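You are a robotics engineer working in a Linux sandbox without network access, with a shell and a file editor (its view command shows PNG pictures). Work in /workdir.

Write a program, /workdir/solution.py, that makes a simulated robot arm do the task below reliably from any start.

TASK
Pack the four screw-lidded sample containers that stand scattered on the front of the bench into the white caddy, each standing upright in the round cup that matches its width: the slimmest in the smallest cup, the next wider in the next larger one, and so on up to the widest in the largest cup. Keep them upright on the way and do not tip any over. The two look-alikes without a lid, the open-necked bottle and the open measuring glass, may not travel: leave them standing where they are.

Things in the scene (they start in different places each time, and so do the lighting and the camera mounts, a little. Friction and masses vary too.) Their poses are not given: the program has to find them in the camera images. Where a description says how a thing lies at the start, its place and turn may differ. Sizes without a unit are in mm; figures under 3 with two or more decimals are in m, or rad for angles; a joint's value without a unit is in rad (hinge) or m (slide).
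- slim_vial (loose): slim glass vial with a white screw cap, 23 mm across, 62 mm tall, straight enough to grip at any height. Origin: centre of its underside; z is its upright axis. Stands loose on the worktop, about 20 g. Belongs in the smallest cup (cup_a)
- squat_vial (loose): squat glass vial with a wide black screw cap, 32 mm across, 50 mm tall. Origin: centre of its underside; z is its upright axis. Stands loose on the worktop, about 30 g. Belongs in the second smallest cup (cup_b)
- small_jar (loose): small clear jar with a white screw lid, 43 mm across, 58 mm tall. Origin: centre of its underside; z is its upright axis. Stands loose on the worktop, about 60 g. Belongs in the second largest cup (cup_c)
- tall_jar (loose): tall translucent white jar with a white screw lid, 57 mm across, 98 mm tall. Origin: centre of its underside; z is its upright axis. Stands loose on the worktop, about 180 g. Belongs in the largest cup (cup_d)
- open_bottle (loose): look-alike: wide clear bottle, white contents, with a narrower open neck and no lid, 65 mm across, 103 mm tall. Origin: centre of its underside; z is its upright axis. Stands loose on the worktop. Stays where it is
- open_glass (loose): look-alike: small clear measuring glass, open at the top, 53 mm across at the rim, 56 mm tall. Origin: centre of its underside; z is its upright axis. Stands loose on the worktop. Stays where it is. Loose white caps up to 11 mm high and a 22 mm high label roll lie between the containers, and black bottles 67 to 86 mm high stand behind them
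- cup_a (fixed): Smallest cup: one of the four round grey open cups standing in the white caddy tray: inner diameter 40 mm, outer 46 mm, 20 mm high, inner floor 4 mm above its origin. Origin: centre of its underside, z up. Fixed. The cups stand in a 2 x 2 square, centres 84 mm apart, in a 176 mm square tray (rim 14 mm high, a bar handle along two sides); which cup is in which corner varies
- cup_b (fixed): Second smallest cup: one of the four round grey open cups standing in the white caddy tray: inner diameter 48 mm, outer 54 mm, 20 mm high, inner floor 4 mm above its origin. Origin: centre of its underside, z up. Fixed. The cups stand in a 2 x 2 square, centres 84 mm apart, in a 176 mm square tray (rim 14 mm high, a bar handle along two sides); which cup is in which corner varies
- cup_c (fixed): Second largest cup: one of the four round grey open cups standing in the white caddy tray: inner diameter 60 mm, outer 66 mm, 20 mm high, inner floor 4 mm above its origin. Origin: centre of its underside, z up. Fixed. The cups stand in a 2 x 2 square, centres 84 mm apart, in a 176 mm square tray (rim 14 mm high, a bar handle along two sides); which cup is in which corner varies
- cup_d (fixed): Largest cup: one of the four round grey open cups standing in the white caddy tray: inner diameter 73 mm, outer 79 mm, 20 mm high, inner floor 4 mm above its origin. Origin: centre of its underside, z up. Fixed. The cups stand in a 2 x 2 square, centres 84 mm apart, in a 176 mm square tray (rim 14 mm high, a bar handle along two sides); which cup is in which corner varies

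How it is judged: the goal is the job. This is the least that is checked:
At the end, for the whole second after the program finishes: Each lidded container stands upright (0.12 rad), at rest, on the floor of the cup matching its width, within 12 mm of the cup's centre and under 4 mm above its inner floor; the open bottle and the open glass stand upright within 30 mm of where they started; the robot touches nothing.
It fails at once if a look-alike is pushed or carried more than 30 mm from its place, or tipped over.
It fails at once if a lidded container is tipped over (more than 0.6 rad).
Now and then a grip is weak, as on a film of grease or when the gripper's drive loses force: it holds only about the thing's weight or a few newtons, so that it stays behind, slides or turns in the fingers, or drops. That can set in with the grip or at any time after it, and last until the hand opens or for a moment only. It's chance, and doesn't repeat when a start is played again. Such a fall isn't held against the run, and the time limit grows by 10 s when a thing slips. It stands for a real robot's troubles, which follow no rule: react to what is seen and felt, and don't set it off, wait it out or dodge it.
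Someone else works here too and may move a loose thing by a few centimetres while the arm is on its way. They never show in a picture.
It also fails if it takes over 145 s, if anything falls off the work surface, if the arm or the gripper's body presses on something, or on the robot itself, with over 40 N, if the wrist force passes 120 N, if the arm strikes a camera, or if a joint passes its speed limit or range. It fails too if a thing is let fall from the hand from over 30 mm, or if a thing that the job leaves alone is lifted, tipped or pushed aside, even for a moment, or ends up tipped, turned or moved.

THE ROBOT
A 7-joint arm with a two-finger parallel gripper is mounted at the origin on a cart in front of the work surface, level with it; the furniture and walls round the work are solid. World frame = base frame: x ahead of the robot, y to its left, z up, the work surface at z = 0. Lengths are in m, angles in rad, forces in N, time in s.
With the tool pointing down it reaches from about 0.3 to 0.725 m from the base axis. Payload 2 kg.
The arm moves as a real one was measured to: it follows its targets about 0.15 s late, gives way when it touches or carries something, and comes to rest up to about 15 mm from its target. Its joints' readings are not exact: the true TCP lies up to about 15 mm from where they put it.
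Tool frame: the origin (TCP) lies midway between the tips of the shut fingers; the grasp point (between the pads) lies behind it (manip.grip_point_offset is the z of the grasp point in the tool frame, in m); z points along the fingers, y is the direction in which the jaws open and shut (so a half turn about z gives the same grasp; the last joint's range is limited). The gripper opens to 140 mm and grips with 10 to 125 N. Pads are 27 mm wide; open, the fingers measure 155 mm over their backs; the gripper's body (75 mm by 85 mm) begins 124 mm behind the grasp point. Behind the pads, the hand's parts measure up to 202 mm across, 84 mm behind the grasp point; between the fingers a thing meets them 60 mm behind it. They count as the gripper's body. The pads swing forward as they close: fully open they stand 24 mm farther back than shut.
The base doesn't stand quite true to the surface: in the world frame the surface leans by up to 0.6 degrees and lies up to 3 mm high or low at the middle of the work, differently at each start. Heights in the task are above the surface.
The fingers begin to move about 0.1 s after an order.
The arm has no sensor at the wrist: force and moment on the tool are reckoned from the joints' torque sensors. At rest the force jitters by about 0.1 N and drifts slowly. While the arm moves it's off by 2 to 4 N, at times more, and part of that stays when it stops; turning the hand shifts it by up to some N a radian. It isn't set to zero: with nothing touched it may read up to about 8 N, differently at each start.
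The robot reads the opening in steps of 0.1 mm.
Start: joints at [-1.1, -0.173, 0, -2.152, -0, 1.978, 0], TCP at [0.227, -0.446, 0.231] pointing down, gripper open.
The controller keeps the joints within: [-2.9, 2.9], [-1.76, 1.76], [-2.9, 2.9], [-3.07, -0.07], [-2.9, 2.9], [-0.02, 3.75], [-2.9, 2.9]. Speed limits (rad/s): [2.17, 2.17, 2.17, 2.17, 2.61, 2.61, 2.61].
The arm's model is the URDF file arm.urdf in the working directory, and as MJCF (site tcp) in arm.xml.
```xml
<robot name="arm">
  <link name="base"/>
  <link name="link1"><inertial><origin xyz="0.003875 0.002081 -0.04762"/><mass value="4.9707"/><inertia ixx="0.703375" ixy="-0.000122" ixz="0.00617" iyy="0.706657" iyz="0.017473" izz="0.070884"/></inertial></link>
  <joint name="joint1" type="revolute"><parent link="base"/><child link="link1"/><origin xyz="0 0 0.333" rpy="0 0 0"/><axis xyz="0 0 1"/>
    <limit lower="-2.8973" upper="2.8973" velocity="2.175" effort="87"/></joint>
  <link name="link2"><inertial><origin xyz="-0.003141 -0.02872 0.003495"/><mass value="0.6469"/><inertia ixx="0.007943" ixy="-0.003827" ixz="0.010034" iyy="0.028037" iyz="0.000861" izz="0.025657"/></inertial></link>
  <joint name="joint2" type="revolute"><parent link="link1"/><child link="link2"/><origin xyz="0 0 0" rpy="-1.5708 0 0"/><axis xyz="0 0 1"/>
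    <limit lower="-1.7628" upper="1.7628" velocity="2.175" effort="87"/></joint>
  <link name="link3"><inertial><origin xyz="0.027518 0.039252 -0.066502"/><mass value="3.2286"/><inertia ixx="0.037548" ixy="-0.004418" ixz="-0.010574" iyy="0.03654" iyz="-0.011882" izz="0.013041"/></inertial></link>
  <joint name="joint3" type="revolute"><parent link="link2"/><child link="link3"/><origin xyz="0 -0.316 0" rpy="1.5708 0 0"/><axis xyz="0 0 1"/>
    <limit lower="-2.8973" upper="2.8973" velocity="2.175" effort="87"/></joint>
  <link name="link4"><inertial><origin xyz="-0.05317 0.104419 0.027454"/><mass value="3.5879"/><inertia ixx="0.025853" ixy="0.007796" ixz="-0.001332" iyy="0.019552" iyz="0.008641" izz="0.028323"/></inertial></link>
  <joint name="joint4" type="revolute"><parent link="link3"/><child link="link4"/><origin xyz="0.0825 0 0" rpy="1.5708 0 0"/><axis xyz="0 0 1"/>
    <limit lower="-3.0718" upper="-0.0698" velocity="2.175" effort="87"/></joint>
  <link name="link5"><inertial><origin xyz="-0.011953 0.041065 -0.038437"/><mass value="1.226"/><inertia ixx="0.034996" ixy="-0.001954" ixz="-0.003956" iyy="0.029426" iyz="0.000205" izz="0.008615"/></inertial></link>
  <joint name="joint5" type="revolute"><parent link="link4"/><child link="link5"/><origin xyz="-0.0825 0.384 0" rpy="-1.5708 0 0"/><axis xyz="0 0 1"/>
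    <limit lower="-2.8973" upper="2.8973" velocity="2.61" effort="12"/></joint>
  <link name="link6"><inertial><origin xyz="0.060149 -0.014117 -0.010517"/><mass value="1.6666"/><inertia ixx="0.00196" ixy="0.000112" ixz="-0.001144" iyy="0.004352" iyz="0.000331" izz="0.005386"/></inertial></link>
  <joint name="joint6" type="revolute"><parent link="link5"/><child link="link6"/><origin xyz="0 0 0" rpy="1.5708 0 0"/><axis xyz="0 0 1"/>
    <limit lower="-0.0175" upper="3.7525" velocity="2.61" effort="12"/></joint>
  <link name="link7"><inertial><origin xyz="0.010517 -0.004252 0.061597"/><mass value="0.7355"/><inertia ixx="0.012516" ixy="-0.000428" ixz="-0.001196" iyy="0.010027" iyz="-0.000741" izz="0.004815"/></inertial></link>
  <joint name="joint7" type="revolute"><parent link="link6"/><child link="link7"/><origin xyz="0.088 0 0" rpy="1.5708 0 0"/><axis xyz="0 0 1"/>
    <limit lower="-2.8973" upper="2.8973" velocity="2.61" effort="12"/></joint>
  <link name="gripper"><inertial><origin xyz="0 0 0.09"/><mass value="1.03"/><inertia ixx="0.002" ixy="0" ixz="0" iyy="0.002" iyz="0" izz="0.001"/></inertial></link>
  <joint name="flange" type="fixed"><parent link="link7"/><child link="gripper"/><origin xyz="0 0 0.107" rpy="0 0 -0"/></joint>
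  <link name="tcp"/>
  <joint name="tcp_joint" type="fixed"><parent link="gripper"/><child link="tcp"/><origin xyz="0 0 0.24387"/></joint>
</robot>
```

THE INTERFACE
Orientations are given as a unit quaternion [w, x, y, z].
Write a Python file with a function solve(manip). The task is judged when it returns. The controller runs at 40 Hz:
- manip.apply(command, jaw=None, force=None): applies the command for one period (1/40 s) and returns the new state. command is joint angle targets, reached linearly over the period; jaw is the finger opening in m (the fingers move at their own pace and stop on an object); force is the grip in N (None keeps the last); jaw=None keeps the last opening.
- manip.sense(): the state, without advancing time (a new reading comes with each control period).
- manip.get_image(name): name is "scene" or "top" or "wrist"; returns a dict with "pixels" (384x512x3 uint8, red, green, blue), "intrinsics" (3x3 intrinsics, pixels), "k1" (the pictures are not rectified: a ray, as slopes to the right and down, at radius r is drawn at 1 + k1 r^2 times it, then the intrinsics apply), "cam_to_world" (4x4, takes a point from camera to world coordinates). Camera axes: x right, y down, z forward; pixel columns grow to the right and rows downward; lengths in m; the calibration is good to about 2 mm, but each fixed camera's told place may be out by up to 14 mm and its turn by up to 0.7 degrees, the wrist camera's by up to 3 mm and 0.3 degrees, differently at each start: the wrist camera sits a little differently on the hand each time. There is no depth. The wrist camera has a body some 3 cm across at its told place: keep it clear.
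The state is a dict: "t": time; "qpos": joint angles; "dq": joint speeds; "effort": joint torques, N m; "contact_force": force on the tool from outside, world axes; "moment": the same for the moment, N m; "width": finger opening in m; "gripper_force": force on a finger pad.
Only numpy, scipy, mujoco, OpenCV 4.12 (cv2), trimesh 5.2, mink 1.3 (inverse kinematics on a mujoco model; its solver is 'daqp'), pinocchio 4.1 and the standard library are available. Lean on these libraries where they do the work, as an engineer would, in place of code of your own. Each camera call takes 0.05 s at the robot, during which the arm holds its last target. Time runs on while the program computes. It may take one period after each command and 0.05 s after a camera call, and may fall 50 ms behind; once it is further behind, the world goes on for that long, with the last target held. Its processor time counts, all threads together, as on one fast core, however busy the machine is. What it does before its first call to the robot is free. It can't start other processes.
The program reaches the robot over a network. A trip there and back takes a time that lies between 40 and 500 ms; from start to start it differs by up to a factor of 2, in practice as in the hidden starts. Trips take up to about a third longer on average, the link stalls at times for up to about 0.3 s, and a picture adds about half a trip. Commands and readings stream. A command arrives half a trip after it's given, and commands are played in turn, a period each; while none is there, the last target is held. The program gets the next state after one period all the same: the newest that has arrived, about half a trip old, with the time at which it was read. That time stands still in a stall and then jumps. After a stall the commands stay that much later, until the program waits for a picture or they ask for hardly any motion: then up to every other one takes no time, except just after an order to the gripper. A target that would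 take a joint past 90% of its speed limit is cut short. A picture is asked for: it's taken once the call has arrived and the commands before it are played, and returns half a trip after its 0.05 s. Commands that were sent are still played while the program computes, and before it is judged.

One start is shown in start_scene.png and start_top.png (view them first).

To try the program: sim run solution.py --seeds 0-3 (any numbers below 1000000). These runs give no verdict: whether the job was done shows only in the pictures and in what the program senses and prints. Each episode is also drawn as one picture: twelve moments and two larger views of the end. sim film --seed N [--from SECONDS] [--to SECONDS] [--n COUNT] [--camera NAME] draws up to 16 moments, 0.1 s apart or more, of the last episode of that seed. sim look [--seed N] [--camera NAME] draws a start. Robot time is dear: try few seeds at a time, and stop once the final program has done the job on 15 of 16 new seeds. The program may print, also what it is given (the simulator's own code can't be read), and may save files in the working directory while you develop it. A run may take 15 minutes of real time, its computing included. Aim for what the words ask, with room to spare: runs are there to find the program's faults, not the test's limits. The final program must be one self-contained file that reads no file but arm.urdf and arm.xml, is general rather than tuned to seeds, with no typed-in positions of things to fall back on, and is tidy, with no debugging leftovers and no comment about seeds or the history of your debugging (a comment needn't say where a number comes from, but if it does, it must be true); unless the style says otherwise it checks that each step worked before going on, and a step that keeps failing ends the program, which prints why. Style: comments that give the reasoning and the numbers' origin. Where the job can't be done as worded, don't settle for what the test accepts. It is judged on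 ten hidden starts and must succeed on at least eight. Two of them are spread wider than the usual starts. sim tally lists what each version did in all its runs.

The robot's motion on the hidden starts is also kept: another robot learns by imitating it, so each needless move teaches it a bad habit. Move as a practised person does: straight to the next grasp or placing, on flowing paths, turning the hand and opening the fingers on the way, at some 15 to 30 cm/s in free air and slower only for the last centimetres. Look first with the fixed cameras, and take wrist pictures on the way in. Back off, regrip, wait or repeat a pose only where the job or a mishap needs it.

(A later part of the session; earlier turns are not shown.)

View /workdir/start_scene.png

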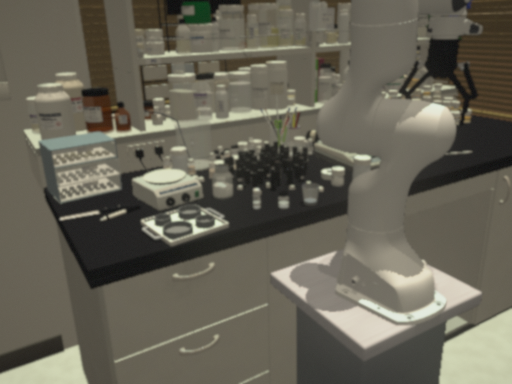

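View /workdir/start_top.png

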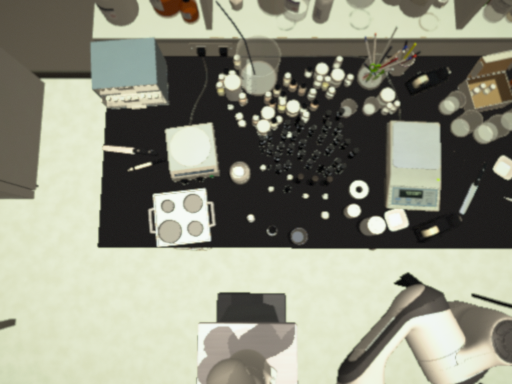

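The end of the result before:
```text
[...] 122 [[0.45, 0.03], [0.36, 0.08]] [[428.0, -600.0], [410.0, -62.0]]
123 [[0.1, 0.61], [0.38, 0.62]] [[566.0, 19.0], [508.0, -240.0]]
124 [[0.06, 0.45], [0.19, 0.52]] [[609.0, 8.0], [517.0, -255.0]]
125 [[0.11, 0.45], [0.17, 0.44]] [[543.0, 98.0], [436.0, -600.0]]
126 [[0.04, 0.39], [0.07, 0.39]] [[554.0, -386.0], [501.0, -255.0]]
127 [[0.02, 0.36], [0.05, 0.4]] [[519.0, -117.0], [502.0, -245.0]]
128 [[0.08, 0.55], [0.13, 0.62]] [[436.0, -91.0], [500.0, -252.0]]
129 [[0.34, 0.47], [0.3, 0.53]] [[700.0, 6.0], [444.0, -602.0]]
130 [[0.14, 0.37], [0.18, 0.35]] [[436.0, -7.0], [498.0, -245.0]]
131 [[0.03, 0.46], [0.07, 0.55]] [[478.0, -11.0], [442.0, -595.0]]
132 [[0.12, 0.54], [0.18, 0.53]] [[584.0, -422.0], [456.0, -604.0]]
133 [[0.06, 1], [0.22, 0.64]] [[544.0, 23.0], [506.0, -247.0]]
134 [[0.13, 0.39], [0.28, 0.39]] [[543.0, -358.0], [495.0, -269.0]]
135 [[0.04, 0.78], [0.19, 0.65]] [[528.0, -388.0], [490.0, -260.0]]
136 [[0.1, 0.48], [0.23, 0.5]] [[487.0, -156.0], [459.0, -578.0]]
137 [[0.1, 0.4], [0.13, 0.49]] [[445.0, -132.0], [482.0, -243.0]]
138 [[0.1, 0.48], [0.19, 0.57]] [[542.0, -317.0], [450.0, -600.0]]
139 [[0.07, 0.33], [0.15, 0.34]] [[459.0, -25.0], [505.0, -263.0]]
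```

```bash
cd /workdir/dev; cat > t5.py <<'EOF'
import sys;sys.path.insert(0,'/workdir')
from util import *
import solution as S
R=[]
for i in list(range(14))+list(range(100,140)):
    d=load(i);sc=S.Scene(d['top']);t=sc.thing(S.SLIM)
    v=S.View(d['scene'],d['scene']['cam_to_world'],False);top=S.View(d['top'],d['top']['cam_to_world'],False);top.tone*=sc.bench_area
    F=[t.frame]+t.rivals
    if i in(117,122): F[0],F[1]=F[1],F[0]
    R.append((i,np.array([[S.match(top,S.SLIM.layers,f,.006)[0][0],min([m for m,_ in S.search(v,S.SLIM.layers,[f],.025,2)]+[.5]),min([m for m,_ in S.search(top,S.LOOSE_CAP,[f],.015,1)]+[1])] for f in F])))
for c in (0,.5,1):
  for w in (0,.05,.1,.15,.25):
    M=[]
    for i,a in R:
        s=a[:,0]+w*a[:,1]+c*np.maximum(0,a[:,0]-a[:,2]);M.append((round(float(s[1:].min()-s[0]),3) if len(s)>1 else 1,i))
    print(c,w,sorted(M)[:6])
EOF
python t5.py
cat > t6.py <<'EOF'
import sys;sys.path.insert(0,'/workdir')
from util import *
import solution as S,glob
from an1 import fk
def steps(view,pixels,normals,reach):
    at=np.arange(-reach-3,reach+3.01,.5);p=S.sample(view.gray,pixels[:,None]+normals[:,None]*at[:,None]);l=np.log(p+20)
    drop=abs(l[:,:-4]-l[:,4:])[:,4:-4];c=at[6:-6];b=np.argmax(np.minimum(drop,.2)*(1-.3*(c/reach)**2)+.1*drop,1)
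    return c[b],drop[np.arange(len(b)),b]>TH
of=S.find_steps;TH=.08
res={}
for f in sorted(glob.glob('../data/run_*')):
    if f[-8:-4] in('8486','7657','4412'):continue
    log,pics,ev,fits=pickle.load(open(f,'rb'));cups={}
    for e in ev:
        if e[0]=='set_down':cups[e[4]]=np.linalg.inv(e[7])@np.r_[e[8],1]
    done=[]
    for e in ev:
        if e[0] not in('set_down','withdraw'):continue
        j=e[3]-1;im=pics[j][2];s=pics[j][3];cam=[x[1] for x in fits if x[0]==j]
        H=fk(s['qpos']+S.Arm.READING_ERROR);cam=H@np.linalg.inv(fk(s['qpos']))@im['cam_to_world']
        v=S.View(im,cam,True);v.hide([S.transform(H,p) for p in S.finger_parts(s['width'])])
        for k in S.LIDDED:
            if k.name==e[4]: v.hide([S.transform(H@e[6],S.turned((0,k.radius*1e3),(k.height*1e3,k.radius*1e3)))])
        for k in S.LIDDED:
            if k.name==e[4] or k.name not in cups:continue
            p=(e[7]@cups[k.name])[:3];F=S.pose(p)
            pts=np.concatenate([a for a,_ in k.layers]);px=S.silhouette(v,pts,F)[1];vis=(S.sample(v.visible,px[None])>.9).mean()
            if vis<.5:continue
            S.find_steps=steps;a=S.fit(v,lambda f:S.silhouette(v,pts,f)[::2],F,[.003,.003,0,0,0,0],(5,3,2));S.find_steps=of
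            b=S.fit(v,lambda f:S.container_edges(v,k,f),F,[.003,.003,0,0,0,0],(5,3,2))
            res.setdefault((k.name,k.name in done),[]).append((round(a[1],2),round(b[1],2)))
        done.append(e[4])
for k in sorted(res): print(k,'\n  uns',sorted(x[0] for x in res[k]),'\n  sig',sorted(x[1] for x in res[k]))
EOF
python t6.py
```

```text
0 0 [(0.021, 117), (0.022, 1), (0.024, 124), (0.025, 3), (0.026, 108), (0.029, 106)]
0 0.05 [(0.028, 1), (0.029, 102), (0.031, 10), (0.031, 119), (0.032, 3), (0.032, 108)]
0 0.1 [(0.027, 102), (0.028, 110), (0.031, 10), (0.032, 116), (0.032, 119), (0.034, 1)]
0 0.15 [(0.024, 110), (0.025, 102), (0.03, 116), (0.032, 10), (0.033, 119), (0.041, 1)]
0 0.25 [(0.014, 110), (0.022, 102), (0.026, 116), (0.033, 10), (0.035, 119), (0.054, 1)]
0.5 0 [(0.022, 117), (0.025, 1), (0.025, 3), (0.027, 124), (0.029, 106), (0.033, 108)]
0.5 0.05 [(0.031, 1), (0.033, 3), (0.033, 102), (0.033, 110), (0.033, 117), (0.035, 119)]
0.5 0.1 [(0.028, 110), (0.031, 102), (0.036, 119), (0.038, 1), (0.04, 3), (0.042, 10)]
0.5 0.15 [(0.024, 110), (0.029, 102), (0.037, 119), (0.043, 10), (0.043, 116), (0.044, 1)]
0.5 0.25 [(0.014, 110), (0.025, 102), (0.039, 116), (0.04, 119), (0.044, 10), (0.057, 1)]
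1 0 [(0.022, 117), (0.026, 3), (0.029, 1), (0.029, 106), (0.03, 124), (0.034, 139)]
1 0.05 [(0.033, 3), (0.033, 110), (0.033, 117), (0.035, 1), (0.037, 102), (0.04, 119)]
1 0.1 [(0.028, 110), (0.035, 102), (0.04, 3), (0.041, 1), (0.041, 119), (0.044, 117)]
1 0.15 [(0.024, 110), (0.033, 102), (0.042, 119), (0.048, 1), (0.048, 3), (0.054, 10)]
1 0.25 [(0.014, 110), (0.029, 102), (0.044, 119), (0.052, 116), (0.055, 10), (0.06, 1)]
('slim vial', False) 
  uns [0.19, 0.29, 0.3, 0.34, 0.4, 0.42, 0.43, 0.47, 0.62] 
  sig [0.02, 0.03, 0.05, 0.12, 0.14, 0.17, 0.17, 0.23, 0.25]
('slim vial', True) 
  uns [0.58, 0.67, 0.7, 0.74, 0.75, 0.76, 0.78, 0.81, 0.82, 0.83, 0.85, 0.85, 0.86, 0.87, 0.88, 0.88, 0.9, 0.9, 0.9, 0.9, 0.9, 0.92, 0.92, 0.93, 0.93, 0.93, 0.95, 0.95, 0.95, 0.97] 
  sig [0.24, 0.29, 0.31, 0.34, 0.35, 0.4, 0.41, 0.45, 0.45, 0.47, 0.47, 0.49, 0.49, 0.5, 0.5, 0.5, 0.5, 0.53, 0.53, 0.57, 0.58, 0.58, 0.6, 0.6, 0.62, 0.62, 0.68, 0.68, 0.7, 0.72]
('small jar', False) 
  uns [0.26, 0.33, 0.38, 0.38, 0.41, 0.46, 0.49, 0.59] 
  sig [0.07, 0.12, 0.15, 0.15, 0.19, 0.3, 0.33, 0.35]
('small jar', True) 
  uns [0.59, 0.63, 0.65, 0.67, 0.7, 0.74, 0.75, 0.76, 0.78, 0.83, 0.85, 0.86, 0.87, 0.89, 0.89, 0.9, 0.92, 0.92, 0.92, 0.93, 0.94, 0.97, 0.98, 1.0, 1.0, 1.0] 
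  sig [0.23, 0.26, 0.28, 0.28, 0.31, 0.32, 0.33, 0.34, 0.35, 0.4, 0.41, 0.42, 0.44, 0.46, 0.51, 0.55, 0.56, 0.58, 0.58, 0.62, 0.68, 0.71, 0.77, 0.77, 0.85, 0.87]
('squat vial', False) 
  uns [0.16, 0.29, 0.35, 0.36, 0.37, 0.38, 0.42, 0.45, 0.47] 
  sig [0.0, 0.0, 0.04, 0.05, 0.06, 0.15, 0.15, 0.18, 0.2]
('squat vial', True) 
  uns [0.67, 0.71, 0.74, 0.75, 0.76, 0.78, 0.78, 0.79, 0.8, 0.82, 0.83, 0.84, 0.85, 0.85, 0.85, 0.85, 0.86, 0.88, 0.88, 0.88, 0.89, 0.9, 0.9, 0.9, 0.93, 0.94, 0.95, 0.96, 0.96, 0.96, 0.97] 
  sig [0.61, 0.65, 0.7, 0.7, 0.71, 0.73, 0.77, 0.78, 0.81, 0.82, 0.82, 0.82, 0.82, 0.83, 0.84, 0.85, 0.86, 0.88, 0.88, 0.89, 0.91, 0.91, 0.93, 0.93, 0.93, 0.95, 0.98, 0.98, 1.0, 1.0, 1.0]
('tall jar', False) 
  uns [0.15, 0.2, 0.23, 0.25, 0.26, 0.27, 0.3, 0.3, 0.32, 0.33, 0.33, 0.33, 0.33, 0.34, 0.36, 0.36, 0.39, 0.39, 0.4, 0.42, 0.44, 0.44, 0.46, 0.46, 0.46, 0.49, 0.49, 0.52, 0.57, 0.58] 
  sig [0.02, 0.03, 0.04, 0.05, 0.06, 0.06, 0.06, 0.06, 0.07, 0.07, 0.07, 0.07, 0.08, 0.08, 0.09, 0.1, 0.1, 0.1, 0.11, 0.12, 0.12, 0.13, 0.16, 0.16, 0.17, 0.21, 0.23, 0.23, 0.23, 0.26]
('tall jar', True) 
  uns [0.61, 0.65, 0.68, 0.75, 0.79, 0.89, 0.89, 0.9, 0.93, 0.93, 0.94, 0.98, 0.99, 0.99, 0.99] 
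  sig [0.18, 0.19, 0.26, 0.35, 0.35, 0.36, 0.45, 0.46, 0.47, 0.51, 0.51, 0.53, 0.58, 0.61, 0.63]
```

```bash
cd /workdir/dev; python -c "
from util import *
def c(im,x,y,h=50):
    a=cv2.getRectSubPix(im,(2*h,2*h),(x,y)); return cv2.resize(a,(440,440),interpolation=cv2.INTER_CUBIC)
A=[p[2]['pixels'] for p in pickle.load(open('../data/run_8486.pkl','rb'))[1]];B=[p[2]['pixels'] for p in pickle.load(open('../data/run_7657.pkl','rb'))[1]];C=[p[2]['pixels'] for p in pickle.load(open('../data/probe3.pkl','rb'))[1]]
r=[c(A[3],270,145),c(A[8],222,235),c(A[13],205,100),c(B[13],275,225),c(B[3],222,168),c(B[18],343,222),c(C[5],278,108,60),c(C[4],320,320)]
save('z.png',np.vstack([np.hstack(r[:4]),np.hstack(r[4:])]))
"
```

View /workdir/pics/z.png

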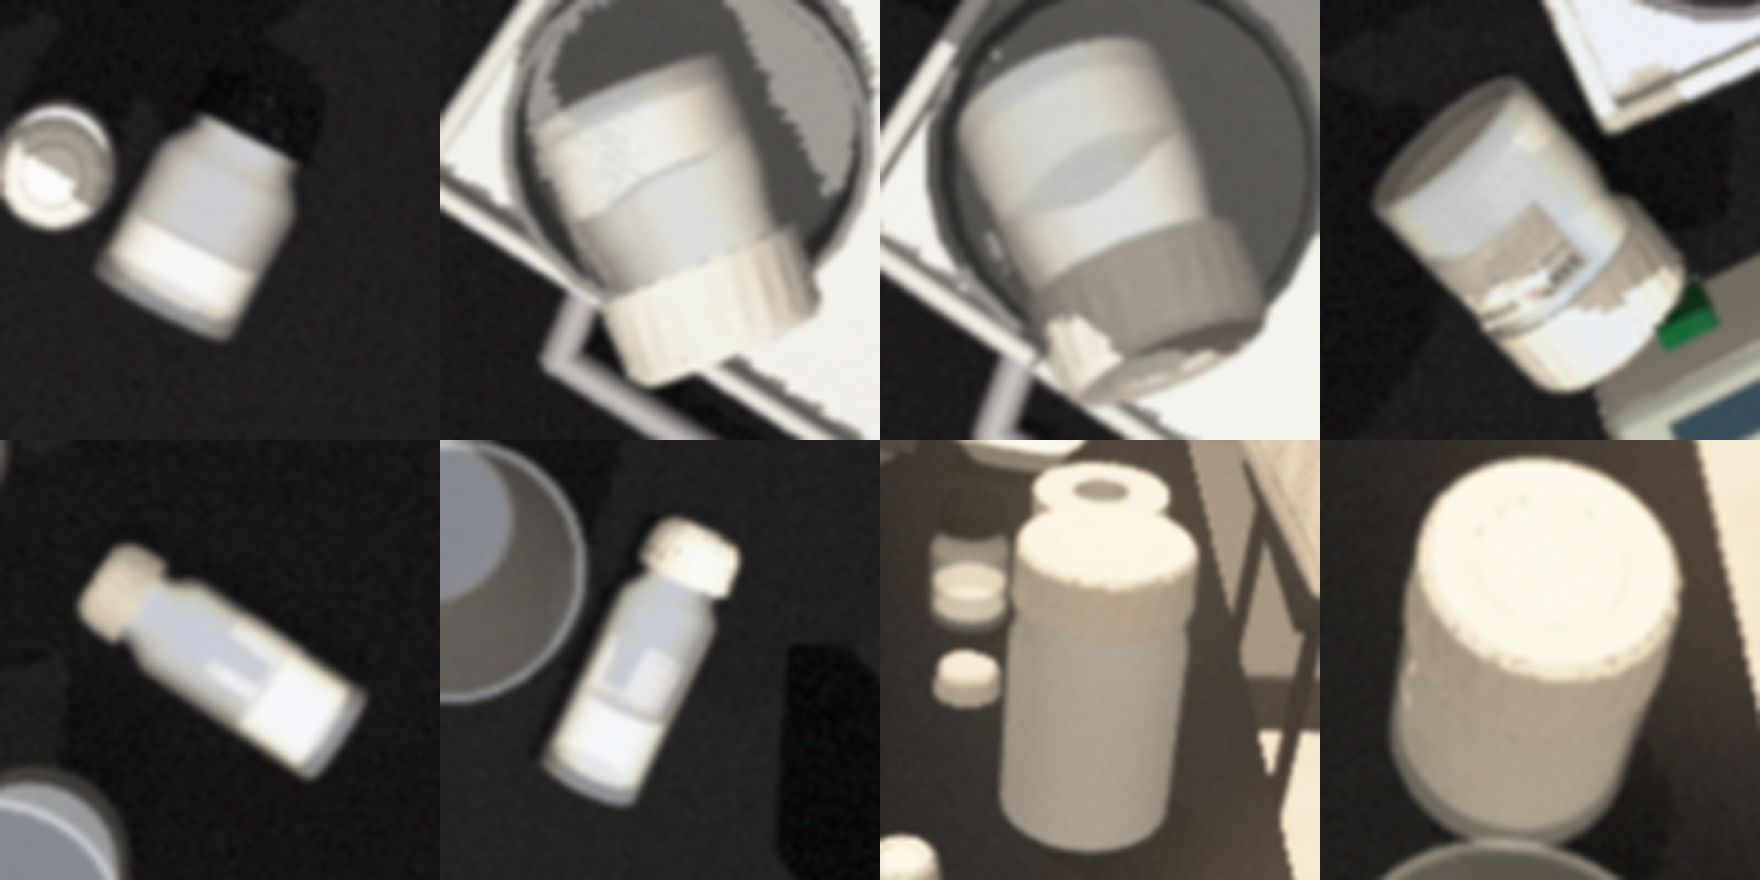

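```bash
cd /workdir; cp solution.py dev/v1.py; python - <<'EOF'
s=open('solution.py').read()
def rep(a,b,n=1):
    global s
    assert s.count(a)>=1,a
    s=s.replace(a,b)
def between(a,b,new):
    global s
    i=s.index(a);j=s.index(b,i) if b else len(s);s=s[:i]+new+s[j:]
rep("DBG=[]\n","")
rep("            DBG.append((round(_ if False else 0),frame[:2,3].round(2),contrast[kinds, corners].round(2),contrast))\n","")
rep("        DBG.append(np.array([[m for m,_ in r] for r in options]))\n","")
rep("LOOSE_CAP = [(turned((0, 11), (9, 11)), 0.95)]  # the largest, which from above looks like SLIM\n","")
rep("[(turned((0, 13.5), (2, 15.3), (34, 15.3)), 0.7), (turned((3, 14), (14, 14)), 1.0),\n              (turned((37, 13.1), (50, 13.1)), 0.0)], 27 * MM, 25 * MM)",
    "[(turned((0, 14), (2, 15.3), (32, 15.3), (37, 11)), 0.7),\n              (turned((3, 14), (14, 14)), 1.0), (turned((37, 13.1), (50, 13.1)), 0.0)],\n             27 * MM, 25 * MM)")
rep("""    grip_height: float = 0.0

""","""    grip_height: float = 0.0

    @property
    def points(self):
        return np.concatenate([points for points, _ in self.layers])

""")
rep("""        self.gray = cv2.cvtColor(shot["pixels"].astype(np.float32), cv2.COLOR_RGB2GRAY)
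""","""        self.colour = shot["pixels"].astype(np.float32)
        self.gray = cv2.cvtColor(self.colour, cv2.COLOR_RGB2GRAY)
""")
rep("""    def __init__(self, shot, camera, stark):
        self.lens, self.k1, self.camera = shot["intrinsics"], shot["k1"], camera
        self.eye, self.stark = camera[:3, 3], stark
""","""    def __init__(self, shot, stark):
        self.lens, self.k1, self.camera = shot["intrinsics"], shot["k1"], shot["cam_to_world"]
        self.eye, self.stark = self.camera[:3, 3], stark
""")
between("def search(","def silhouette(",'''def search(view, layers, frames, reach, count, allowed=lambda position: True):
    """The best distinct matches about several frames, each drawn anew where it was found."""
    rough = sorted((m for frame in frames for m in match(view, layers, frame, reach)),
                   key=lambda m: m[0])
    found = []
    for misfit, frame in rough:
        if allowed(frame[:3, 3]) and all(apart(frame[:3, 3], f[:3, 3]) > 15 * MM for _, f in found):
            # From afar a fraction of a pixel decides between kinds, so that takes two rounds.
            for _ in range(1 if view.stark else 2):
                misfit, frame = (match(view, layers, frame, 6 * MM) + [(misfit, frame)])[0]
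            found.append((misfit, frame))
        if len(found) == count:
            break
    return sorted(found, key=lambda m: m[0])


''')
between("def find_steps(","def fit(",'''def find_steps(view, pixels, normals, reach, faint):
    """Along each normal, the offset of the nearest strong light-to-dark step, and whether found.

    `faint` is for white seen against white: it accepts weaker steps, and in either direction.
    """
    at = np.arange(-reach - 3, reach + 3.01, 0.5)
    profile = sample(view.gray, pixels[:, None] + normals[:, None] * at[:, None])
    # Ratios are the same in shadow as in light; the 20 keeps the noise on black out of them.
    level = np.log(profile + 20)
    drop, centres = (level[:, :-4] - level[:, 4:])[:, 4:-4], at[6:-6]
    slope = -np.diff(profile)
    if faint:  # the ceiling keeps a shadow's hard edge from outbidding the outline's soft one
        drop, slope = np.minimum(abs(drop), 0.2) + 0.1 * abs(drop), abs(slope)
    best = np.argmax(drop * (1 - 0.3 * (centres / reach) ** 2), 1)
    offset = centres[best]
    for _ in range(2):  # the centroid of the slope does not shift with the exposure
        weight = np.maximum(slope, 1e-6) * np.clip(2 - abs(at[:-1] + 0.25 - offset[:, None]), 0, 1)
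        offset = weight @ (at[:-1] + 0.25) / weight.sum(1)
    return offset, drop[np.arange(len(best)), best] > (0.09 if faint else 0.18)


''')
rep("def fit(view, edges, frame, spread, reaches=(6, 3, 2)):","def fit(view, edges, frame, spread, reaches=(6, 3, 2), faint=False):")
rep("find_steps(view, pixels, normals, reach)\n","find_steps(view, pixels, normals, reach, faint)\n")
rep("""    measured: bool = False  # seen by the wrist camera, so known in the arm's own coordinates
    packed: bool = False
""","""    measured: bool = False  # seen by the wrist camera, so known in the arm's own coordinates
    lost: bool = False      # dropped or missing: `frame` is only a guess
    packed: bool = False
""")
rep("""    def __init__(self, shot):
        top, stark = (View(shot, shot["cam_to_world"], stark) for stark in (False, True))
""","""    def __init__(self, top_shot, side_shot):
        top, stark = View(top_shot, stark=False), View(top_shot, stark=True)
""")
rep("self.find_things(top)","self.find_things(top, View(side_shot, stark=False))")
rep("def find_things(self, top):","def find_things(self, top, side):")
between("        def possible(position):","        # Perspective changes","")
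rep("4, possible) for kind in kinds}","4, self.on_open_bench)\n                 for kind in kinds}")
rep("""    def find_things(""","""    def on_open_bench(self, position):
        from_caddy = abs(transform(np.linalg.inv(self.caddy), position)[:2]).max()
        return self.within_reach(position) and from_caddy > 88 * MM

    def find_things(""")
between("        # The slim vial must also","        # Each place holds",'''        # From above, the slim vial is much like a loose cap; from the side it is not. Things hide
        # each other there, so that view only gets a small vote.
        found[SLIM] = [(misfit + 0.08 * min([m for m, _ in search(
            side, SLIM.layers, [frame], 25 * MM, 2)] + [0.5]), frame) for misfit, frame in found[SLIM]]
''')
rep("""            rivals = sorted((m for j, m in enumerate(row) if j not in choice and m[0] < 0.5),
                            key=lambda m: m[0])
""","""            rivals = sorted((m for j, m in enumerate(row)
                             if j not in choice[:len(LIDDED)] and m[0] < misfit + 0.1),
                            key=lambda m: m[0])
""")
rep("""            points = np.concatenate([p for p, _ in thing.kind.layers])
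            paint(known, top.project(transform(thing.frame, points)), 1)
""","""            paint(known, top.project(transform(thing.frame, thing.kind.points)), 1)
""")
between("        _, labels, stats, _ = cv2.connectedComponentsWithStats((top.tone > 0.55)","    def cup(self, kind):",'''        _, labels, stats, centres = cv2.connectedComponentsWithStats(
            (top.tone > 0.4).astype(np.uint8))
        across = stats[:, 2:4].max(1) / top.scale(self.caddy[:3, 3])
        small = [i for i in np.flatnonzero((across > 12 * MM) & (across < 32 * MM))
                 if not known[labels == i].any()]
        caps = cv2.dilate(np.isin(labels, small).astype(np.uint8), disc(3))
        solid = (dark | (top.tone > 0.1)) & (area > 0) & (known == 0) & (caps == 0)

        rows, columns = np.nonzero(solid)
        cells = np.unique(np.round(top.lift(np.c_[columns, rows], 0.03)[:, :2] / 0.012), axis=0)
        # Heights cannot be seen from above, so all but the caps count as tall as the tallest thing.
        discs = [[*0.012 * cell, 5 * MM, BOTTLE.height] for cell in cells]
        discs += [[*top.lift(centres[i], 0.01)[0, :2], 11 * MM, 11 * MM] for i in small]
        self.clutter = np.array(discs)[apart(discs, [0, 0]) < REACH + 0.1]

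''')
rep("""        return np.r_[transform(self.caddy, self.cups[kind])[:2], self.level + CUP_FLOOR]
""","""        # The bench leans, so its height here is judged by the caddy as much as by the containers.
        bench = (self.level + self.caddy[2, 3]) / 2
        return np.r_[transform(self.caddy, self.cups[kind])[:2], bench + CUP_FLOOR]
""")
rep("CUP_FLOOR = 11 * MM","CUP_FLOOR = 10.5 * MM")
rep("""    def locate_caddy(self, view):""",'''    def locate_lying(self, view, thing):
        """Find a toppled container anywhere on the open bench in a wrist picture. True if seen."""
        kind, centre = thing.kind, view.lift(view.lens[:2, 2], self.level)[0]
        light = np.concatenate([points for points, shade in kind.layers if shade > 0])
        length = light[:, 2].max()
        steps = np.arange(-0.24, 0.25, 0.12)
        tiles = [pose(centre + [x, y, kind.radius], heading, np.pi / 2) for x in steps for y in steps
                 for heading in np.radians(np.arange(0, 180, 15))
                 if view.shows(centre + [x, y, 0]) or x * x + y * y < 0.04]
        best, best_score = None, -np.inf
        for misfit, frame in search(view, kind.layers, tiles, 62 * MM, 6, self.on_open_bench):
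            # The outline hardly tells the ends apart. A white lid is warmer in colour than the
            # glass, and under a black one the glass is dimmer than the contents at the bottom.
            ends = transform(frame, np.array([[[-kind.radius, y, z * length] for y in (-0.003, 0.003)
                                               for z in zs] for zs in ((0.1, 0.2), (0.85, 0.92))]))
            bottom, top = sample(view.colour, view.project(ends)).mean(1)
            if (top[0] / top[2] < bottom[0] / bottom[2] if kind.layers[-1][1] > 0
                    else top.sum() > bottom.sum()):
                frame = frame @ pose(length * UP, np.pi, np.pi)
            frame, support = fit(view, lambda f: container_edges(view, kind, f), frame,
                                 [0.01, 0.01, 2 * MM, 0, 0, 0.3], (8, 5, 3, 2))
            if support > 0.6 and misfit < 0.3 and support - misfit > best_score:
                best, best_score = frame, support - misfit
        if best is not None:
            thing.frame = best
        return best is not None

    def stands_in_cup(self, view, kind):
        """The share of a container's outline that shows where it would if it stood in its cup.

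        On recorded pictures this was 0.58 or more for filled cups and 0.62 or less for empty ones.
        """
        frame, support = fit(view, lambda f: silhouette(view, kind.points, f)[::2],
                             pose(self.cup(kind)), [3 * MM, 3 * MM, 0, 0, 0, 0], (9, 5, 3, 2), True)
        return support if apart(frame[:3, 3], self.cup(kind)) < 10 * MM else 0.0

    def locate_caddy(self, view):''')
rep("""        return np.r_[discs, self.clutter]
""",'''        return np.r_[discs, self.clutter]

    def free_spots(self, thing):
        """Places on the bench with room to stand a container, the nearest to it first."""
        discs = self.obstacles(thing)
        spots = [np.array([x, y, self.level]) for x in np.arange(0.42, 0.68, 0.03)
                 for y in np.arange(-0.36, 0.37, 0.03)]
        spots = [spot for spot in spots if self.inside_bench(spot) > thing.kind.radius + 25 * MM
                 and (apart(discs, spot) - discs[:, 2]).min() > thing.kind.radius + 20 * MM]
        return sorted(spots, key=lambda spot: apart(spot, thing.position))
''')
rep("""def route(start, end,""",'''def tilted_room(goal, opening, discs):
    """The least distance from a tilted hand to the discs, or from its body to the bench."""
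    slabs = np.array(finger_parts(opening)).reshape(-1, 2, 4, 3)
    along = np.linspace(0, 1, 5).reshape(-1, 1, 1, 1, 1)
    fingers = (slabs[:, :, :2] * (1 - along) + slabs[:, :, :1:-1] * along).reshape(-1, 3)
    # Balls round the gripper's body, the wrist and the camera.
    body = MM * np.array([[0, 0, -185, 55], [0, 0, -260, 60], [0, 0, -350, 80], [-75, 0, -223, 25]])
    balls = np.r_[np.c_[fingers, np.zeros(len(fingers))], body]
    centres = transform(hand_pose(goal), balls[:, :3])
    discs = discs[apart(discs, goal) < 0.4]
    gaps = np.hypot(np.maximum(apart(centres[:, None], discs) - discs[:, 2], 0),
                    np.maximum(centres[:, 2:] - discs[:, 3], 0)) - balls[:, 3:]
    return min(gaps.min(), (centres[:, 2] - balls[:, 3])[-len(body):].min())


def route(start, end,''')
rep("""    def step(self, goal):
""",'''    def can_follow(self, goals):
        """Whether the joints stay clear of their limits, and the wrist of the base, along the goals."""
        start = last = self.plan.q
        low, high = self.model.jnt_range.T
        possible = True
        for goal in goals[::3]:
            angles = self.solve(goal)
            wrist = self.plan.data.body("link6").xpos
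            possible = (np.minimum(angles - low, high - angles).min() > 0.12
                        and abs(angles - last).max() < 1.5 * 3 * DT
                        and apart(wrist, [0, 0]) > 0.28
                        and abs(self.forward(angles) - hand_pose(goal)).max() < 3 * MM)
            last = angles
            if not possible:
                break
        self.plan.update(start)
        return possible

    def step(self, goal):
''')
rep(" + self.SAG + self.load * tip[2])"," + self.SAG)")
rep("data, flange, tip, inertia = self.plan.data, np.zeros((6, 7)), np.zeros((3, 7)), np.zeros(7)","data, flange, inertia = self.plan.data, np.zeros((6, 7)), np.zeros(7)")
rep("""        mujoco.mj_jacSite(self.model, data, tip, None, self.model.site("tcp").id)\n""","")
rep("self.opening, self.load = 0.14, 0.0","self.opening = 0.14")
between("    def look(self):",None,'''    def look(self):
        """A wrist picture, placed by the corrected joint angles and with the fingers left out."""
        before = self.state["t"]
        shot = self.manip.get_image("wrist")
        self.state = self.manip.sense()
        # A picture takes one and a half trips and 0.05 s, which tells how slow the link is.
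        self.trip = float(np.clip((self.state["t"] - before - 0.05) / 1.5, 0.04, 0.6))
        camera = self.tool() @ np.linalg.inv(self.forward(self.state["qpos"])) @ shot["cam_to_world"]
        view = View({**shot, "cam_to_world": camera}, stark=True)
        view.hide([transform(self.tool(), part) for part in finger_parts(self.state["width"])])
        return view


# ------------------------------------------------------------------------------------- the job

GRIP_FORCE = 30.0      # 17 times the heaviest container's weight
FINGER_ROOM = 14 * MM  # between each pad and the container, going in
BUMP = 12.0            # a rise in force that is surely a touch; moving alone accounts for 2 to 4 N
CLEAR_HEIGHT = 0.16    # of the TCP: the hand, however tilted, and its load are above all things
TRIES = 6


class Job:
    def __init__(self, manip):
        self.arm = Arm()
        self.arm.connect(manip)
        self.scene = Scene(manip.get_image("top"), manip.get_image("scene"))
        self.in_hand = np.eye(4)  # the held container's frame in the tool's
        self.grip_width = 0.0
        self.last_held = None     # where the hand was when the grip last felt sound

    def run(self):
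        while thing := self.next_thing():
            self.pack(thing)
        self.withdraw()

    def next_thing(self):
        """The container to pack next, or None.

        Taking the one that lies most on the way saves travel. The tall jar goes last, so that
        nothing has to be lifted over it in the caddy.
        """
        def cost(thing):
            detour = apart(thing.position, self.arm.goal) - apart(thing.position, self.scene.cup(thing.kind))
            return thing.kind is TALL, detour

        left = [t for t in self.scene.things if t.kind in LIDDED and not t.packed]
        return min(left, key=cost, default=None)

    def pack(self, thing):
        """See one container into its cup. Every mishap leaves the hand empty and open."""
        for _ in range(TRIES):
            try:
                if thing.lost:
                    self.retrieve(thing)
                if not thing.packed:
                    self.approach(thing)
                    self.grasp(thing)
                    self.carry(thing)
                    self.set_down(thing)
                return
            except Mishap as mishap:
                print(f"{thing.kind.name}: {mishap}")
        raise Failure(f"{TRIES} tries at the {thing.kind.name} failed")

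    # --- picking up

    def move_over(self, thing):
        """Travel to 3 cm above a container, turned and opened for the grasp."""
        arm, scene, kind = self.arm, self.scene, thing.kind
        opening = 2 * (kind.radius + FINGER_ROOM)
        yaw, _ = choose_yaw(thing.position + kind.grip_height * UP, opening, scene.obstacles(thing),
                            arm.goal[3])
        end = np.r_[thing.position + (kind.height + 30 * MM) * UP, yaw, 0]
        goals = timed(route(arm.goal, end, max(opening, arm.opening), scene.obstacles(wary=True)))
        # The fingers change their opening once they are clear of what they last let go, and at
        # the latest so that they are done, some 0.35 s later, when the hand arrives.
        clear = min(np.sum(apart(goals, goals[0]) < 15 * MM), max(len(goals) - 14, 0))
        arm.follow(goals[:clear])
        arm.opening = opening
        arm.follow(goals[clear:])

    def approach(self, thing):
        """Come over the container and find it, and all else in sight, in a wrist picture."""
        scene = self.scene
        self.move_over(thing)
        view = self.arm.look()
        if not (scene.locate(view, thing, 30 * MM) or scene.locate(view, thing, 80 * MM)):
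            scene.doubt(thing)
            raise Mishap("it is not where it was expected")
        for other in scene.things:
            if other is not thing and not other.packed and view.shows(other.position):
                scene.locate(view, other, 45 * MM)
        if apart(thing.position, self.arm.goal) > 60 * MM:
            raise Mishap("it stands too far off to be measured well")

    def grasp(self, thing):
        arm, scene, kind = self.arm, self.scene, thing.kind
        point, discs = thing.position + kind.grip_height * UP, scene.obstacles(thing)
        # The wrist picture may have shown the neighbours elsewhere: turn again only if it is
        # needed, and where it stays tight, share the room between inside and outside the fingers.
        yaw, room = choose_yaw(point, arm.opening, discs, arm.goal[3], enough=12 * MM)
        arm.opening -= np.clip(FINGER_ROOM - room, 0, 12 * MM)
        above = np.r_[point[:2], thing.position[2] + kind.height + 15 * MM, yaw, 0]
        if apart(point, arm.goal) > 12 * MM or abs(yaw - arm.goal[3]) > 0.2:
            waypoints = list(route(arm.goal, above, arm.opening, discs))
        else:
            waypoints = [arm.goal, above]
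        if not arm.follow(timed(waypoints + [np.r_[point, yaw, 0]], 8 * MM, 0.2, 0.08), self.bump()):
            across = (arm.opening / 2 + 4 * MM) * np.array([-np.sin(yaw), np.cos(yaw)])
            scene.add_clutter([point[:2] + across, point[:2] - across])
            raise Mishap("the fingers met something on the way down")
        self.close_on(thing)

    def bump(self):
        """An alarm that goes off when something pushes the hand up."""
        start = self.arm.state["contact_force"][2]
        return lambda: self.arm.state["contact_force"][2] - start > BUMP

    def close_on(self, thing):
        """Grip, check the grip's width and force, and measure how the container sits in the hand."""
        arm, kind, opening = self.arm, thing.kind, self.arm.opening
        for _ in range(3):
            arm.opening = 0.0
            arm.hold(0.3)  # 0.1 s for the fingers to start, the rest to close and build up force
            view = arm.look()
            if self.grip_weak():
                arm.settle()
            self.grip_width = arm.state["width"]
            # The soft pads sink in by 2 to 7 mm.
            right_width = -9 * MM < self.grip_width - 2 * kind.radius < 1 * MM
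            if right_width and not self.grip_weak():
                frame, support = fit(view, lambda f: container_edges(view, kind, f), thing.frame,
                                     [0.01, 0.01, 2 * MM, 0, 0, 0.1 * thing.lost], (12, 6, 3, 2))
                if support > 0.5:
                    thing.frame[:3, :3] = frame[:3, :3]
                    thing.frame[:3, 3] = view.lift(view.project(frame[:3, 3]), thing.position[2])[0]
                self.in_hand = np.linalg.inv(arm.tool()) @ thing.frame
                self.last_held = arm.tool()[:3, 3]
                return
            self.open_to(opening)
            if not right_width:
                raise Mishap(f"the fingers closed to {self.grip_width / MM:.0f} mm")
            print(f"{kind.name}: weak grip, closing again")
        raise Mishap("the grip stays weak")

    def open_to(self, opening):
        self.arm.opening = opening
        self.arm.hold(0.25)

    def grip_weak(self):
        return self.arm.state["gripper_force"] < 0.5 * GRIP_FORCE

    def grip_lost(self):
        """A slide from the body to the narrower cap costs 4 mm; losing it, the fingers shut."""
        width = self.arm.state["width"]
        if width > self.grip_width - 5 * MM:
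            self.last_held = self.arm.tool()[:3, 3]
        return width < 0.55 * self.grip_width

    def check_held(self, thing):
        if not self.grip_lost():
            return
        self.arm.opening = 2 * (thing.kind.radius + FINGER_ROOM)
        if apart(self.last_held, thing.position) < 15 * MM and not thing.lost:
            raise Mishap("it stayed behind")
        thing.frame, thing.lost = pose([*self.last_held[:2], self.scene.level]), True
        raise Mishap("it dropped")

    # --- carrying and putting down

    def goal_for(self, base, yaw, tilt=0.0):
        """The goal that brings the underside of the container in the hand to `base`."""
        offset = transform(hand_pose([0, 0, 0, yaw, tilt]), self.in_hand[:3, 3])
        return np.r_[base - offset, yaw, tilt]

    def route_with(self, thing, end, first_rise=0.0):
        scene = self.scene
        return route(self.arm.goal, end, self.grip_width, scene.obstacles(thing, wary=True),
                     first_rise, (thing.kind.radius, self.in_hand[2, 3] + SLIDE_ROOM),
                     lambda position: scene.inside_bench(position) > 30 * MM)

    def carry(self, thing):
        """Lift the container and bring it to 3 cm above its cup's rim."""
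        arm, scene, kind = self.arm, self.scene, thing.kind
        cup, start, hang = scene.cup(kind), arm.goal, self.in_hand[2, 3]
        yaw, _ = choose_yaw(cup + hang * UP, 2 * (kind.radius + RELEASE_ROOM),
                            scene.obstacles(thing), arm.goal[3])

        def weak_at_start():
            return self.grip_weak() and arm.tool()[2, 3] < start[2] + 10 * MM

        for tries_left in (2, 1, 0):
            # Straight up until the fingertips would be clear of the lid: should the container
            # stay behind, it is not dragged over.
            rise = thing.position[2] + kind.height + HEAD_ROOM - arm.goal[2]
            end = self.goal_for(cup + (CUP_DEPTH + 30 * MM) * UP, yaw)
            if arm.follow(timed(self.route_with(thing, end, rise)),
                          lambda: self.grip_lost() or (tries_left and weak_at_start())):
                return
            self.check_held(thing)
            arm.settle()
            self.check_held(thing)
            if self.grip_weak():
                print(f"{kind.name}: the grip gave way, closing again")
                arm.follow(timed([arm.goal, np.r_[start[:2], arm.goal[2:]], start], 8 * MM, 0.15, 0.05))
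                self.open_to(2 * (kind.radius + RELEASE_ROOM))
                self.close_on(thing)

    def lower(self, thing, waypoints):
        """Follow the waypoints down and on until the container is felt to stand.

        The arm is too soft for the force to show a light touch, but it tracks to within 1 mm, so
        stopping short of the goal shows it.
        """
        arm, bump = self.arm, self.bump()
        last = np.array(waypoints[-1])
        for depth in (5 * MM, 9 * MM, 13 * MM):
            goals = timed([*waypoints[:-1], last - np.r_[depth * UP, 0, 0]], 5 * MM, 0.15, 0.035)
            if arm.follow(goals, lambda: bump() or self.grip_lost()) or not self.grip_lost():
                arm.settle()
            self.check_held(thing)
            if arm.tool()[2, 3] - arm.goal[2] > 1 * MM:
                break
            waypoints = [arm.goal, last]
        # With no touch even then, the container has stood all along and slid up in the fingers.

    def release(self, thing, base):
        """Open, while taking back the push so that the hand does not drop once it is free."""
        arm = self.arm
        arm.opening = 2 * (thing.kind.radius + RELEASE_ROOM)
        arm.follow(np.linspace(arm.goal, np.r_[arm.goal[:2], arm.tool()[2, 3], arm.goal[3:]], 5))
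        for _ in range(80):  # leave only once the fingers are seen to part
            if arm.state["width"] > self.grip_width + 2 * MM:
                thing.frame, thing.lost = pose(base), False
                return
            arm.hold(DT)
        raise Failure("the gripper does not open")

    def set_down(self, thing):
        arm, scene, kind = self.arm, self.scene, thing.kind
        view = arm.look()
        self.check_held(thing)
        view.hide([transform(arm.tool() @ self.in_hand, kind.points)]
                  + [transform(t.frame, t.kind.points) for t in scene.things if t.packed])
        # The caddy is fixed, so an earlier close look will do if too little of it shows now.
        if not scene.locate_caddy(view) and not scene.caddy_measured:
            self.put_back(thing, "the caddy does not show in the wrist picture")
        cup, yaw = scene.cup(kind), arm.goal[3]
        self.lower(thing, [arm.goal, self.goal_for(cup + (CUP_DEPTH + 20 * MM) * UP, yaw),
                           self.goal_for(cup, yaw)])
        # An early touch means that it has slid down in the fingers, or that it sits on the rim.
        base = (arm.tool() @ self.in_hand)[:3, 3]
        if base[2] - cup[2] > 0.7 * CUP_DEPTH and scene.stands_in_cup(arm.look(), kind) < 0.55:
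            self.put_back(thing, "it did not go into its cup")
        self.release(thing, np.r_[base[:2], cup[2]])
        thing.packed = True

    def put_back(self, thing, why):
        """Stand the container where it came from, to take a fresh grip on it."""
        arm, base = self.arm, thing.position.copy()
        yaw, _ = choose_yaw(base + self.in_hand[2, 3] * UP, 2 * (thing.kind.radius + RELEASE_ROOM),
                            self.scene.obstacles(thing), arm.goal[3])
        arm.follow(timed(self.route_with(thing, self.goal_for(base + 40 * MM * UP, yaw), 45 * MM)),
                   self.grip_lost)
        self.check_held(thing)
        self.lower(thing, [arm.goal, self.goal_for(base, yaw)])
        self.release(thing, base)
        raise Mishap(why)

    def withdraw(self):
        """Rise clear of the caddy and check the result."""
        arm, scene = self.arm, self.scene
        arm.follow(timed([arm.goal, np.r_[arm.goal[:2], CLEAR_HEIGHT, arm.goal[3:]]]))
        view = arm.look()
        for kind in LIDDED:
            _, pixels, _ = silhouette(view, kind.points, pose(scene.cup(kind)))
            if sample(view.visible, pixels[None]).mean() > 0.7 and scene.stands_in_cup(view, kind) < 0.5:
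                raise Failure(f"the {kind.name} is not seen standing in its cup")

    # --- after a drop

    def retrieve(self, thing):
        """Look for a lost container from above and, if it has toppled, stand it up."""
        arm, scene, kind = self.arm, self.scene, thing.kind
        # Past 0.65 m from the base the arm cannot rise to the higher of the two views.
        spot = thing.position[:2] * min(1, 0.65 / apart(thing.position, [0, 0]))
        for height in (CLEAR_HEIGHT + 0.02, CLEAR_HEIGHT + 0.14):
            waypoints = route(arm.goal, np.r_[spot, height, arm.goal[3], 0], 0.14,
                              scene.obstacles(wary=True))
            goals = timed(waypoints)
            arm.follow(goals[:len(goals) // 2])
            arm.opening = 0.14  # wide open, the fingers hide least
            arm.follow(goals[len(goals) // 2:])
            arm.settle()
            view = arm.look()
            if apart(spot, scene.cup(kind)) < 0.1:
                scene.locate_caddy(view)
                if scene.stands_in_cup(view, kind) > 0.65:
                    thing.frame, thing.lost, thing.packed = pose(scene.cup(kind)), False, True
                    return
            if scene.locate_lying(view, thing):
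                self.wait_for_rest(thing)
                self.stand_up(thing)
                return
            if scene.locate(view, thing, 0.12):
                thing.lost = False
                return
        raise Failure(f"the {kind.name} is neither on the open bench nor upright in its cup")

    def wait_for_rest(self, thing):
        """A toppled container rolls for a while: look until two pictures agree."""
        for _ in range(20):
            before = thing.position.copy()
            self.arm.hold(0.4)
            if not self.scene.locate_lying(self.arm.look(), thing):
                raise Mishap("it rolled out of sight")
            if apart(before, thing.position) < 2 * MM:
                return
        raise Mishap("it keeps rolling")

    def over_and_down(self, goal, start):
        """Goals that rise from `start`, turn to `goal` clear of all things, and sink onto it."""
        height = max(CLEAR_HEIGHT, start[2])
        return [start, np.r_[start[:2], height, start[3:]], np.r_[goal[:2], CLEAR_HEIGHT, goal[3:]], goal]

    def plan_stand_up(self, thing, opening):
        """A grasp across the lying container, and a free spot and yaw at which to put it down.

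        The hand must tilt a quarter turn between the two. It leans over the lid for the grasp, so
        that it does not end up level, with its body on the bench.
        """
        arm, kind, discs = self.arm, thing.kind, self.scene.obstacles(thing)
        tip = transform(thing.frame, 0.4 * kind.height * UP)
        tip[2] = self.scene.level + max(kind.radius - 8 * MM, 11 * MM)  # the pads' corners dip lower
        heading = np.arctan2(thing.frame[1, 2], thing.frame[0, 2])
        grasps = []
        for side, lean in [(1, 30), (1, 45), (-1, 45), (1, 20), (1, 60)]:
            yaw = (heading + (side > 0) * np.pi + np.pi) % (2 * np.pi) - np.pi
            for turns in (0, -1, 1):
                grasp = np.r_[tip, yaw + 2 * np.pi * turns, -side * np.radians(lean)]
                if abs(grasp[3]) < 3.5:
                    grasps.append((min(tilted_room(grasp, opening, discs), 8 * MM), grasp, side))
        for room, grasp, side in sorted(grasps, key=lambda g: -g[0]):
            there = timed(self.over_and_down(grasp, arm.goal), 15 * MM, 0.2, 0.05)
            if room <= 0 or not arm.can_follow(there):
                continue
            for spot in self.scene.free_spots(thing)[:60:3]:
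                for yaw in sorted(np.arange(-2.4, 2.5, 0.4), key=lambda y: abs(y - grasp[3])):
                    stand = np.r_[spot + 0.4 * kind.height * UP, yaw, grasp[4] + side * np.pi / 2]
                    if tilted_room(stand, opening, discs) > 10 * MM and arm.can_follow(
                            np.r_[there, timed(self.over_and_down(stand, grasp), 15 * MM, 0.2)]):
                        return there, spot, stand
        raise Failure(f"the {kind.name} lies where the hand has no room to stand it up")

    def stand_up(self, thing):
        arm, opening = self.arm, 2 * (thing.kind.radius + RELEASE_ROOM)
        there, spot, stand = self.plan_stand_up(thing, opening)
        arm.opening = opening
        try:
            if not arm.follow(there, lambda: arm.goal[2] < 0.08 and arm.tool()[2, 3] < 0.08
                              and arm.state["contact_force"][2] > 2 * BUMP):
                raise Mishap("the fingers met something on the way down")
            self.close_on(thing)
            above = self.goal_for(spot + 20 * MM * UP, *stand[3:])
            arm.follow(timed(self.over_and_down(above, arm.goal), 15 * MM, 0.2), self.grip_lost)
            self.check_held(thing)
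            self.lower(thing, [arm.goal, self.goal_for(spot, *stand[3:])])
            self.release(thing, spot)
        finally:  # however that went, come back to pointing down
            risen = np.r_[arm.goal[:2], CLEAR_HEIGHT, arm.goal[3:]]
            arm.follow(timed([arm.goal, risen, np.r_[risen[:4], 0]], 15 * MM, 0.2))


def solve(manip):
    try:
        Job(manip).run()
        print("all four containers are packed")
    except Failure as failure:
        print(f"stopped: {failure}")
''')
rep("TRIES = 6\n","TRIES = 6\n")
rep("BUMP = 12.0 ","RELEASE_ROOM = 10 * MM  # the same, coming out\nSLIDE_ROOM = 6 * MM    # with HEAD_ROOM, about as far as a container can slide and still be held\nBUMP = 12.0 ")
rep("def timed(waypoints, rounding, speed","def timed(waypoints, rounding=22 * MM, speed")
between("def choose_yaw(","def tilted_room(",'''def choose_yaw(position, opening, discs, present_yaw, enough=25 * MM):
    """The yaw that leaves the fingers room at `position` for the least turning, and that room."""
    # Up to 1.9 rad from the arm's plane covers every jaw direction, well inside joint 7's range.
    ahead = np.arctan2(position[1], position[0])
    yaws = np.r_[ahead + np.linspace(-1.9, 1.9, 77), np.clip(present_yaw, ahead - 2, ahead + 2)]
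    discs = discs[apart(discs, position) < 0.17]
    gaps, rise = hand_gaps(np.c_[np.tile(position, (len(yaws), 1)), yaws], opening, discs)
    room = np.where(discs[:, 3] > position[2] + rise - 3 * MM, gaps, 1).min((1, 2), initial=1)
    # Until there is enough room, 5 mm more are worth a turn of one radian.
    best = np.argmax(np.minimum(room, enough) / (5 * MM) - abs(yaws - present_yaw)
                     - 0.4 * abs(yaws - ahead))
    return yaws[best], room[best]


''')
rep("""    def locate(self, view, thing, reach):""",'''    def doubt(self, thing):
        """A container is not in its place: try the top picture's next best, or give it up as lost."""
        if thing.measured or not thing.rivals:
            thing.lost = True
            return
        wrong, thing.frame = thing.frame, thing.rivals.pop(0)
        for other in self.things:  # whatever was thought to be there was mixed up with it
            if other is not thing and apart(other.position, thing.position) < 25 * MM:
                other.frame, other.measured = wrong, False

    def add_clutter(self, places):
        self.clutter = np.r_[self.clutter, [[*place, 5 * MM, BOTTLE.height] for place in places]]

    def locate(self, view, thing, reach):''')
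open('solution.py','w').write(s)
w=open('dev/wrap.py').read()
w=w.replace("'recover','stand_up','find_fallen'","'retrieve','stand_up','put_back'")
open('dev/wrap.py','w').write(w)
EOF
cd dev; python - <<'EOF'
s=open('t4.py').read()
s=s.replace("try: sc=S.Scene(sh)","try: sc=S.Scene(sh,load(i).get('scene',sh))")
s=s.replace("    res=.0021;","""    rooms=[round(S.choose_yaw(t.position+t.kind.grip_height*S.UP,2*(t.kind.radius+.014),sc.obstacles(t),0)[1]*1e3) for t in sc.things[:4]]
    print(i,round(dt,2),rooms,[len(t.rivals) for t in sc.things[:4]],(sc.things[0].position[:2]*1e3).round(),len(sc.things),end=' | ' if len(ims)%2==0 else '\\n')
    res=.0021;""")
open('t4.py','w').write(s)
EOF
python t4.py
```

```text
0 0.45 [54, 49, 20, 78] [1, 0, 2, 1] [ 440. -180.] 7 | 1 0.44 [31, 42, 27, 64] [1, 0, 1, 1] [506. -53.] 7
2 0.43 [25, 26, 26, 25] [1, 0, 1, 0] [482.  41.] 7 | 3 0.43 [35, 25, 26, 25] [1, 0, 2, 1] [539. -10.] 7
4 0.43 [11, 58, 26, 33] [1, 0, 1, 1] [ 602. -347.] 7 | 5 0.33 [24, 25, 19, 38] [1, 0, 1, 1] [ 477. -131.] 7
6 0.42 [57, 25, 18, 61] [1, 0, 1, 1] [ 463. -176.] 7 | 7 0.42 [26, 19, 25, 27] [1, 0, 0, 1] [ 557. -361.] 7
8 0.42 [25, 26, 52, 32] [1, 0, 0, 1] [463. -12.] 7 | 9 0.42 [54, 24, 25, 99] [2, 0, 1, 1] [ 432. -323.] 7
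10 0.42 [36, 25, 33, 41] [1, 0, 1, 1] [ 528. -302.] 7 | 11 0.42 [40, 27, 26, 13] [1, 0, 1, 1] [ 476. -155.] 7
12 0.42 [17, 34, 26, 48] [2, 0, 1, 1] [573. 122.] 7 | 13 0.42 [26, 26, 27, 41] [1, 0, 1, 1] [ 562. -303.] 7
20 0.4 [7, 2, 26, 26] [1, 0, 0, 2] [ 441. -113.] 7 | 100 0.42 [28, 28, 45, 25] [1, 0, 1, 1] [526. -60.] 7
101 0.42 [36, 27, 25, 25] [0, 0, 1, 1] [ 516. -126.] 7 | 102 0.41 [25, 26, 27, 23] [1, 0, 1, 0] [ 465. -357.] 7
103 0.43 [18, 25, 26, 25] [1, 0, 1, 1] [ 517. -156.] 7 | 104 0.43 [29, 27, 29, 26] [1, 0, 1, 1] [447. -83.] 7
105 0.43 [45, 28, 22, 51] [1, 0, 0, 1] [482.  -7.] 7 | 106 0.42 [10, 5, 25, 35] [1, 0, 1, 1] [636. -12.] 7
107 0.43 [27, 26, 23, 14] [1, 0, 1, 1] [475. -23.] 7 | 108 0.42 [25, 25, 27, 26] [2, 0, 0, 1] [ 511. -144.] 7
109 0.43 [26, 59, 25, 25] [1, 0, 1, 1] [686.  -0.] 7 | 110 0.43 [13, 27, 7, 24] [2, 0, 2, 0] [ 414. -399.] 7
111 0.41 [23, 35, -5, 25] [1, 0, 1, 2] [462. -80.] 7 | 112 0.41 [24, 26, 25, 26] [1, 0, 1, 1] [ 518. -359.] 7
113 0.4 [54, 25, 23, 25] [1, 0, 1, 1] [ 442. -309.] 7 | 114 0.41 [25, 25, 24, 25] [1, 0, 1, 1] [ 453. -337.] 7
115 0.42 [54, 88, 19, 32] [1, 0, 1, 1] [413. -78.] 7 | 116 0.43 [26, 16, 26, 28] [2, 0, 0, 1] [546. -11.] 7
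117 0.43 [11, 29, 40, 35] [1, 0, 1, 2] [433. -52.] 7 | 118 0.42 [20, 52, 26, 63] [1, 0, 0, 1] [ 521. -114.] 7
119 0.41 [26, 27, 34, 27] [1, 0, 1, 1] [ 423. -190.] 7 | 120 0.42 [21, 11, 23, 25] [1, 0, 1, 1] [ 484. -133.] 7
121 0.42 [26, 8, 26, 36] [1, 0, 1, 1] [476.   4.] 7 | 122 0.42 [27, 39, 26, 54] [1, 0, 0, 1] [410. -62.] 7
123 0.42 [48, 23, 22, 70] [1, 0, 1, 0] [566.  19.] 7 | 124 0.43 [25, 26, 24, 34] [1, 0, 1, 1] [609.   8.] 7
125 0.42 [33, 25, 27, 20] [1, 0, 0, 1] [543.  98.] 7 | 126 0.42 [27, 70, 56, 26] [1, 0, 1, 1] [ 555. -387.] 7
127 0.42 [24, 40, 24, 51] [1, 0, 1, 1] [ 520. -117.] 7 | 128 0.42 [75, 39, 62, 28] [1, 0, 2, 0] [436. -91.] 7
129 0.42 [21, 31, 37, 26] [2, 0, 1, 0] [700.   6.] 7 | 130 0.42 [60, 24, 26, 49] [1, 0, 1, 1] [436.  -7.] 7
131 0.42 [22, 26, 26, 45] [1, 0, 0, 1] [478. -12.] 7 | 132 0.42 [-5, 2, 26, 25] [1, 0, 1, 1] [ 585. -422.] 7
133 0.42 [62, 26, 15, 32] [1, 0, 1, 1] [544.  23.] 7 | 134 0.42 [23, 20, 26, 76] [1, 0, 0, 1] [ 543. -358.] 7
135 0.42 [25, 6, 23, 23] [1, 0, 1, 1] [ 528. -387.] 7 | 136 0.42 [25, 33, 27, 25] [1, 0, 0, 1] [ 487. -156.] 7
137 0.42 [25, 25, 52, 26] [1, 0, 1, 1] [ 445. -132.] 7 | 138 0.42 [28, 21, 32, 78] [1, 0, 2, 0] [ 543. -316.] 7
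139 0.42 [23, 25, 25, 26] [1, 0, 1, 1] [459. -25.] 7 |
```

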